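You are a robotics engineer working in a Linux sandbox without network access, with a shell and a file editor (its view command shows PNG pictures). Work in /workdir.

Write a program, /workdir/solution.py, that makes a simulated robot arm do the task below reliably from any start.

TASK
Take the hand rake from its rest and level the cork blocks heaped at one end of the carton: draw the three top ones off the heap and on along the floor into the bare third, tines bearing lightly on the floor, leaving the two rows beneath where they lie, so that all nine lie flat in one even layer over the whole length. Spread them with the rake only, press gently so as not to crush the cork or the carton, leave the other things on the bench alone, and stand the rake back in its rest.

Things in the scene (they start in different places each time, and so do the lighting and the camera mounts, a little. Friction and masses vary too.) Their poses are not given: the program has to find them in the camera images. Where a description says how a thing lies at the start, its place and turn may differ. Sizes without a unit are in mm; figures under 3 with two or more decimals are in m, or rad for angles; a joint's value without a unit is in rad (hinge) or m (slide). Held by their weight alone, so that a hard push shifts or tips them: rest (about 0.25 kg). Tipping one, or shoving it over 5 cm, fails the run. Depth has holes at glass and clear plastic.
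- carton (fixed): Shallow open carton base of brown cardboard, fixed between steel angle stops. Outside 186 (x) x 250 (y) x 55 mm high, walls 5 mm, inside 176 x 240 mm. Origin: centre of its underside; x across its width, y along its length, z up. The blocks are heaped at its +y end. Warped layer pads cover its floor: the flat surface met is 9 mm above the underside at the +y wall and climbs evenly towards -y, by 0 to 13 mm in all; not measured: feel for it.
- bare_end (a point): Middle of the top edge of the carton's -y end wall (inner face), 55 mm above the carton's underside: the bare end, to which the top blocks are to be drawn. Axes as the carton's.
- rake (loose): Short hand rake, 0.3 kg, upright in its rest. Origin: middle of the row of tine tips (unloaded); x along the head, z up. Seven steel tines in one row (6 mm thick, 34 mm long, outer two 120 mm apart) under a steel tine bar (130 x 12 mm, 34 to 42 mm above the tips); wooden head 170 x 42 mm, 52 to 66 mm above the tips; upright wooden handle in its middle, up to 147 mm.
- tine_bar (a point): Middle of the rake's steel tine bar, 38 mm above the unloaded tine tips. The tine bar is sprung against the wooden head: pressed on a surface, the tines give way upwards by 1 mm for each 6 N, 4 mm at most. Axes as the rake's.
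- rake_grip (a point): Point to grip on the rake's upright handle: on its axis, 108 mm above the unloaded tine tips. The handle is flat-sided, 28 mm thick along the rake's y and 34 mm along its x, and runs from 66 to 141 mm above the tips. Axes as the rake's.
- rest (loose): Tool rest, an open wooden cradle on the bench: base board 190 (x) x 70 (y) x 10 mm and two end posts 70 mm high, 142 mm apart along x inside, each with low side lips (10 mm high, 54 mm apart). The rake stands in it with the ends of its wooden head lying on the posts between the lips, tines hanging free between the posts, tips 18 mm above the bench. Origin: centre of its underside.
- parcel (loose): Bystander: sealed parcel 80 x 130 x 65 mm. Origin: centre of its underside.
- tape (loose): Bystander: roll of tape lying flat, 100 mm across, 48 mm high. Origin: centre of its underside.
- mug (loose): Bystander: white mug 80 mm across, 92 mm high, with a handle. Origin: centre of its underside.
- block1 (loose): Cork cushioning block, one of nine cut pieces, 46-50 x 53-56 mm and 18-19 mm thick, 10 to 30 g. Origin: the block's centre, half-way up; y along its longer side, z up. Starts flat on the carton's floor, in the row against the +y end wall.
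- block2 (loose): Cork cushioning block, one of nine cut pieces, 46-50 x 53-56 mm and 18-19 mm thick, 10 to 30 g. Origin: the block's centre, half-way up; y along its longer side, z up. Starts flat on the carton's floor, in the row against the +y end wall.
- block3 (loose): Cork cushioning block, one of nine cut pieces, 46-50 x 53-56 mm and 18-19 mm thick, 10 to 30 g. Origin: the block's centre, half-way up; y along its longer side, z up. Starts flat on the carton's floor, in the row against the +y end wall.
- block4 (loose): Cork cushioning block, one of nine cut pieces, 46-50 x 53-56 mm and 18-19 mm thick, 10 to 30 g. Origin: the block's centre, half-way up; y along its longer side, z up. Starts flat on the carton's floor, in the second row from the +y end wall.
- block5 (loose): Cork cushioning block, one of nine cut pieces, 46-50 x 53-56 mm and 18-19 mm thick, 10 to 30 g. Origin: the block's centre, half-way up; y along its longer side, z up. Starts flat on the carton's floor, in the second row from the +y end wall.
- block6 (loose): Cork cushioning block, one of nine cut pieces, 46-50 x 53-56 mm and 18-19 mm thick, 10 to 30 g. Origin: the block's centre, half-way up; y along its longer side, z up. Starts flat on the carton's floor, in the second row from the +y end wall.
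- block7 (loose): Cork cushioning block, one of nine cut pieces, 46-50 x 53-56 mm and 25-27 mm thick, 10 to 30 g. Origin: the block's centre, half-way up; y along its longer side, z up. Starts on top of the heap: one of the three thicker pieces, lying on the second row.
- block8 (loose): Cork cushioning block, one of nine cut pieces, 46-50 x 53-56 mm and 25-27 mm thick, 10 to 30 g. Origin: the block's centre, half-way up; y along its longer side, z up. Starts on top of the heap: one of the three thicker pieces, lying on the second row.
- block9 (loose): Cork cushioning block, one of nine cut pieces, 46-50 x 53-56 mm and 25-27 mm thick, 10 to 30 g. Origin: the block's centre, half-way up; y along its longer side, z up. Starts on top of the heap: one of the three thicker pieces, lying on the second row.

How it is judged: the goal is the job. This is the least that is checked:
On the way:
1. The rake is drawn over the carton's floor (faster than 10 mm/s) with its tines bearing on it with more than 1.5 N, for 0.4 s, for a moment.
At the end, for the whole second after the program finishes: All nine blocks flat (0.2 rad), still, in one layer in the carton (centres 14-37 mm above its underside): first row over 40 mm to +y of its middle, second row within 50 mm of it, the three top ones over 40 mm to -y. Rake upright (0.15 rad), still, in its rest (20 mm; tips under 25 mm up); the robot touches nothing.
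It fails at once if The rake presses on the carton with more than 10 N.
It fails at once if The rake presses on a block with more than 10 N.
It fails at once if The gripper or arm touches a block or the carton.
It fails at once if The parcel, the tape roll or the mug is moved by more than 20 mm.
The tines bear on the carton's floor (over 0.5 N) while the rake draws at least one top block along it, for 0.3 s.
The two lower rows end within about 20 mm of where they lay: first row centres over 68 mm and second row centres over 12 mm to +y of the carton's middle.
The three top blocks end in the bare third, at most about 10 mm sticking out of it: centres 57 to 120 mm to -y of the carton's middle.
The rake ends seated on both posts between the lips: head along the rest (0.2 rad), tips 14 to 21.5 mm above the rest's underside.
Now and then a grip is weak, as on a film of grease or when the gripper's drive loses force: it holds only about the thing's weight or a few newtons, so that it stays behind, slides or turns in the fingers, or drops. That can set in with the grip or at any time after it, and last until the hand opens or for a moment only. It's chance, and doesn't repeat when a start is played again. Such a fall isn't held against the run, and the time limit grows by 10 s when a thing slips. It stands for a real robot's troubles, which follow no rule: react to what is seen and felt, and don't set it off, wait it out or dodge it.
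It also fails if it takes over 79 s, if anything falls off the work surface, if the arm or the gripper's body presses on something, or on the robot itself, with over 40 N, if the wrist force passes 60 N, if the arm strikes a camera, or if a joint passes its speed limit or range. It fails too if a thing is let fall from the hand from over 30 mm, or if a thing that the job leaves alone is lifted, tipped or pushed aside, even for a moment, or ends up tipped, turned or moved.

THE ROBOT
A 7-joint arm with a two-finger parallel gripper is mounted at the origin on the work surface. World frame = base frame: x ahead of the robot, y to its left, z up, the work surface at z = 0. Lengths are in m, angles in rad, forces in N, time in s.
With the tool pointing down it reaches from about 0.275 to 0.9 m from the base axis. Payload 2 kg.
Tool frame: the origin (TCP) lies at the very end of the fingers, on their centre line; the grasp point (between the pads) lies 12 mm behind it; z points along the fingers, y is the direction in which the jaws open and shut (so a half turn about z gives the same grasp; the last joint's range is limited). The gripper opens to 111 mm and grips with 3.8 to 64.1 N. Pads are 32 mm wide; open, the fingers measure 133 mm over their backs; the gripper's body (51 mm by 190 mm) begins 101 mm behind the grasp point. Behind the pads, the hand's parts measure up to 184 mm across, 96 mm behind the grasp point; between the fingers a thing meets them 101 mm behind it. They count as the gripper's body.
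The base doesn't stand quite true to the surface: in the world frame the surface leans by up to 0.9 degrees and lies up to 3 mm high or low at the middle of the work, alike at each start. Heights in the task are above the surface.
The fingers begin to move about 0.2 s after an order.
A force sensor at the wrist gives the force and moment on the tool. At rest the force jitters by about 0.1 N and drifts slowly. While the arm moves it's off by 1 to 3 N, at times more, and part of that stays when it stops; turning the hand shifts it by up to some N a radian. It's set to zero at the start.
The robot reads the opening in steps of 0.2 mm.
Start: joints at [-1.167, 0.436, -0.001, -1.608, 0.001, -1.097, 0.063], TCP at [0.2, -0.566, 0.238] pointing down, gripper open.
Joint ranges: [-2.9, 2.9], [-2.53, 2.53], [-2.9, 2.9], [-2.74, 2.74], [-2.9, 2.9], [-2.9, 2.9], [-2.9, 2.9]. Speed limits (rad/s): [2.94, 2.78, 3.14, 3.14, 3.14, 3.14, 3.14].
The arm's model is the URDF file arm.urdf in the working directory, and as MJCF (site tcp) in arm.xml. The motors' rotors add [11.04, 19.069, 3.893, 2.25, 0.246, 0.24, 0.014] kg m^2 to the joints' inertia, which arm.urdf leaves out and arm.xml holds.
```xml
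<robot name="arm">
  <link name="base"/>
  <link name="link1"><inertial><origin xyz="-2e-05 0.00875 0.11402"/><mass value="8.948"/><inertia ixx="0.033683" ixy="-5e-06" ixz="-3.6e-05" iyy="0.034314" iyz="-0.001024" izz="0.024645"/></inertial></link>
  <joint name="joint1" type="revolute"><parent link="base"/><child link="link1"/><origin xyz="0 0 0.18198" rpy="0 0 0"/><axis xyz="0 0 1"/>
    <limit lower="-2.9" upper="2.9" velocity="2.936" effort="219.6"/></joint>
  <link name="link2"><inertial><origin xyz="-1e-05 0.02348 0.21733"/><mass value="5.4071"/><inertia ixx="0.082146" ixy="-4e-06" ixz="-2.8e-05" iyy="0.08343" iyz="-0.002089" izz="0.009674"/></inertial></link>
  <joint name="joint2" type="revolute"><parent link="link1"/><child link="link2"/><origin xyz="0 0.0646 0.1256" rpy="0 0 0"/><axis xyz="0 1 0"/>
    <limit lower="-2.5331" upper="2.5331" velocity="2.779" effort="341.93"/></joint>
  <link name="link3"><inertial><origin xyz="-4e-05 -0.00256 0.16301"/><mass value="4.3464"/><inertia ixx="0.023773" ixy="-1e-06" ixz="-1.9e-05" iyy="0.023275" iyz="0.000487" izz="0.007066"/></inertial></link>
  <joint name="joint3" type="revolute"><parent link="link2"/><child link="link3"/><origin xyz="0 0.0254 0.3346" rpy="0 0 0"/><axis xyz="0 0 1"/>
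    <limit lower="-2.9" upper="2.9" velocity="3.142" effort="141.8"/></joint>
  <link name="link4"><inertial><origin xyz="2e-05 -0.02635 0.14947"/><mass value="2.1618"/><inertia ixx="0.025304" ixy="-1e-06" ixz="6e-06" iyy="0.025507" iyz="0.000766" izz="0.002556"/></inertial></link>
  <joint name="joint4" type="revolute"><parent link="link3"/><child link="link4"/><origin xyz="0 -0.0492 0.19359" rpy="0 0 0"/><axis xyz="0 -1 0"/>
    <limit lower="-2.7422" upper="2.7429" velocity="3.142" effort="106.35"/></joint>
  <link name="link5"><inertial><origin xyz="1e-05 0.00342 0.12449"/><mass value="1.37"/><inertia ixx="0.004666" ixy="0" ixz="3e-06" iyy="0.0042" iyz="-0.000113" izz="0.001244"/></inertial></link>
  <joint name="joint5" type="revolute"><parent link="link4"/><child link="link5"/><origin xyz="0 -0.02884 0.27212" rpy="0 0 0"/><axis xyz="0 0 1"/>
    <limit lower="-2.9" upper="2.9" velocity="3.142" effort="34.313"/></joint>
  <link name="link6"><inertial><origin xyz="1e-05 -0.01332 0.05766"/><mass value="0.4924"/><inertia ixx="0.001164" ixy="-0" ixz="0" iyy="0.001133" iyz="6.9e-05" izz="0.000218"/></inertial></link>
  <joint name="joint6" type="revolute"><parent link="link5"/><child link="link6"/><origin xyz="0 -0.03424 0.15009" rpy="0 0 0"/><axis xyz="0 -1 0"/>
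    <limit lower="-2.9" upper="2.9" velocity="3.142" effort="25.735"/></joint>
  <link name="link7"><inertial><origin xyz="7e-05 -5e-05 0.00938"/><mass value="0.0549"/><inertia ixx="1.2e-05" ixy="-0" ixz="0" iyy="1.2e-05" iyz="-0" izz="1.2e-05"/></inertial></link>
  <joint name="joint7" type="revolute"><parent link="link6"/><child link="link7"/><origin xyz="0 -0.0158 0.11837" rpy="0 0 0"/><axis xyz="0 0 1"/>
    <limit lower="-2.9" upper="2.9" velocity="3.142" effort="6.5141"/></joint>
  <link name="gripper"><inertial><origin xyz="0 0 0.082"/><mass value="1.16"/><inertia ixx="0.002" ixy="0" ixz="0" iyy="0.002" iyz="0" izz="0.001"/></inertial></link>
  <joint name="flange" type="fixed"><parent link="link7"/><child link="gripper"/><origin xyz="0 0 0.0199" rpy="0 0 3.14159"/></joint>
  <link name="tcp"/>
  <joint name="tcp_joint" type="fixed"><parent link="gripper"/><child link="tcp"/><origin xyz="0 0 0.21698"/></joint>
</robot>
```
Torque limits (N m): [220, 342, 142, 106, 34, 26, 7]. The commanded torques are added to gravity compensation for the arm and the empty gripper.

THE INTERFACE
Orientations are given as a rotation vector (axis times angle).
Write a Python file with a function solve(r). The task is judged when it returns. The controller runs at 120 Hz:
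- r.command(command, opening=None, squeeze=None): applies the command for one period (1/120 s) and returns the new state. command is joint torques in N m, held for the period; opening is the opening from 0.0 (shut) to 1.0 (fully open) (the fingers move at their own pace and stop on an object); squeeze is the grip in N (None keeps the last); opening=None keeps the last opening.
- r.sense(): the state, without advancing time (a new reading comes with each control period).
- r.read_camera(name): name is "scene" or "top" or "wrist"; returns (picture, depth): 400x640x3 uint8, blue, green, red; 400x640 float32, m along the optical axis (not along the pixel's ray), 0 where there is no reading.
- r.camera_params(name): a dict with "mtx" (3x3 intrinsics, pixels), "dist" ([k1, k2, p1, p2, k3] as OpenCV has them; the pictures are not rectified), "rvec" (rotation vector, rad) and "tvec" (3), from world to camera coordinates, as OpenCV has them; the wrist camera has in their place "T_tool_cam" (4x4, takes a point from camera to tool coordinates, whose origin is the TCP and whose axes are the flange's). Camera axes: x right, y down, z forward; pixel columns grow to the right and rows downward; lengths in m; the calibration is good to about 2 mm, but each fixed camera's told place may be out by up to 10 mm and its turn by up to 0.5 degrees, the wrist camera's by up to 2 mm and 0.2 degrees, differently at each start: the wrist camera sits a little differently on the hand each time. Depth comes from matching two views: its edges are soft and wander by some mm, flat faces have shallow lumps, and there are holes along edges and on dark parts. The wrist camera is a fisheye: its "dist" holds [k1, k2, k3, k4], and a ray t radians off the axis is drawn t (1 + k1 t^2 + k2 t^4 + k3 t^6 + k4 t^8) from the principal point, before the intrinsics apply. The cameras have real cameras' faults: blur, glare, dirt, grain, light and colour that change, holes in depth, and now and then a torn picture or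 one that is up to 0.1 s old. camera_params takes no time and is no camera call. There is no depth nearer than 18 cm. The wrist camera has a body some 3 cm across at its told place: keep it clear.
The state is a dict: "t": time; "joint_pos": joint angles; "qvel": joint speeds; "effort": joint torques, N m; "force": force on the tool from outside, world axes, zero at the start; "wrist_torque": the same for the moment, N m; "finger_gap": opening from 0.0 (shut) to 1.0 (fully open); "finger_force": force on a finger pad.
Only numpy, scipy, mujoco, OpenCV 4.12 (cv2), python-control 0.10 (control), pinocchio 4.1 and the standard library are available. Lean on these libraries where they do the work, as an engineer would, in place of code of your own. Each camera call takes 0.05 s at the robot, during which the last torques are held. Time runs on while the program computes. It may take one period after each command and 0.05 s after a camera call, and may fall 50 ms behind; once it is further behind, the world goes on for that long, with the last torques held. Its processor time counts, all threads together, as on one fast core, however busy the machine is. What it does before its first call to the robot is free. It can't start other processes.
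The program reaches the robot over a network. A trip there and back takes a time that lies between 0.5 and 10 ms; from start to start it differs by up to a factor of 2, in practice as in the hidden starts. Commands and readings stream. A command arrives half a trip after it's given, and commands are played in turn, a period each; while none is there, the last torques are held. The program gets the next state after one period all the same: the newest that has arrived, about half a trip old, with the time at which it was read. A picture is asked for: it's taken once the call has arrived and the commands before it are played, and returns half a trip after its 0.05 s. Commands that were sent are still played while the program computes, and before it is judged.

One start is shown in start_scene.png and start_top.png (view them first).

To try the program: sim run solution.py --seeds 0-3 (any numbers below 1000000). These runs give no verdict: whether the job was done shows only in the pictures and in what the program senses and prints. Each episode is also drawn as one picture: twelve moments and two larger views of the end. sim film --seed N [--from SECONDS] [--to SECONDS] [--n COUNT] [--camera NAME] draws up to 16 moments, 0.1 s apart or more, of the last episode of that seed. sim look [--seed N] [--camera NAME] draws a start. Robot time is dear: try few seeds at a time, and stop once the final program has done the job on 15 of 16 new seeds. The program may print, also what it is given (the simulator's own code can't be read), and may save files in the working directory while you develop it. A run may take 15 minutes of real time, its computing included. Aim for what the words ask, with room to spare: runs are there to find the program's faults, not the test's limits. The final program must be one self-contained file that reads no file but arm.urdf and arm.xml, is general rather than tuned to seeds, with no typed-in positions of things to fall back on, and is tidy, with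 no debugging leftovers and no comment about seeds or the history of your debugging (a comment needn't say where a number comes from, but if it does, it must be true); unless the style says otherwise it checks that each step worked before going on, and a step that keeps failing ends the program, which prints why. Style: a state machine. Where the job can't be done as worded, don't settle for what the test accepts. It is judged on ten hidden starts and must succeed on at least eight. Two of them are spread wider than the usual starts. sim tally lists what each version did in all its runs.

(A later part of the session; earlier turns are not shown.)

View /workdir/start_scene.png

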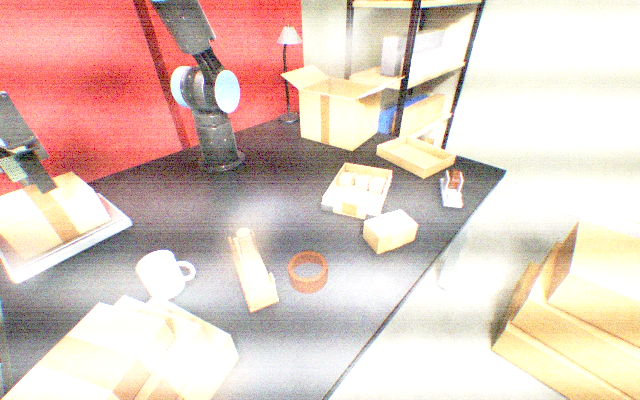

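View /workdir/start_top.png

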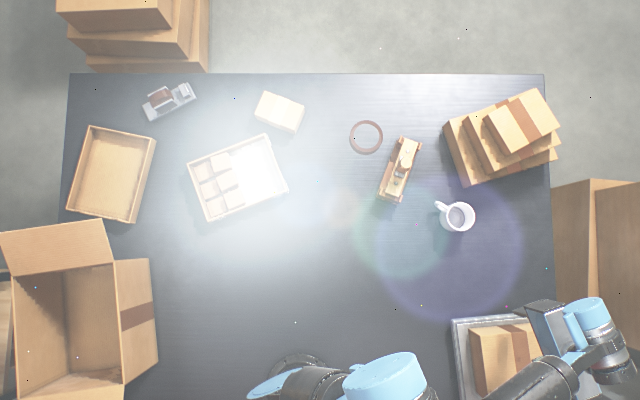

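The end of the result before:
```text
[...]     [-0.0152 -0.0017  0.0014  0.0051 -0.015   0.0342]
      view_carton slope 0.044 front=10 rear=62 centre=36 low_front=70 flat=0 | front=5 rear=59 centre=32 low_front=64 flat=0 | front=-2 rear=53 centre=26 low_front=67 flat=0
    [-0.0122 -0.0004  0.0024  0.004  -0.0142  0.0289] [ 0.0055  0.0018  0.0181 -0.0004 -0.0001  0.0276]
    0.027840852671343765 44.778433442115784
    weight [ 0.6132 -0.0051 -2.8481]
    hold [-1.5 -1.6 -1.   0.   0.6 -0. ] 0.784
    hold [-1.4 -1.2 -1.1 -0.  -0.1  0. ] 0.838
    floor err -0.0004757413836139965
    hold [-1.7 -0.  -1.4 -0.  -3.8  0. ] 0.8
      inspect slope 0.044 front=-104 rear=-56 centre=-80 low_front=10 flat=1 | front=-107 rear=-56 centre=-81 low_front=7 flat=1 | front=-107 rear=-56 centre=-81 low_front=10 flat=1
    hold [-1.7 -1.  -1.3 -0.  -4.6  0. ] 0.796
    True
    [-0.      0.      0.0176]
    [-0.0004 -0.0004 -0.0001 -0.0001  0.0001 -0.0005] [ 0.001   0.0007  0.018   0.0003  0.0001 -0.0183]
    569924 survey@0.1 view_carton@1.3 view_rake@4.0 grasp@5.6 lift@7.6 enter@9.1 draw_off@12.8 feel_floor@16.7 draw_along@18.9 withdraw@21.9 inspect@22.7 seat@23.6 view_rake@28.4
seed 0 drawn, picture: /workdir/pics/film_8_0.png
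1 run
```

View /workdir/pics/a.png

View /workdir/pics/b.png

View /workdir/pics/film_8_0.png

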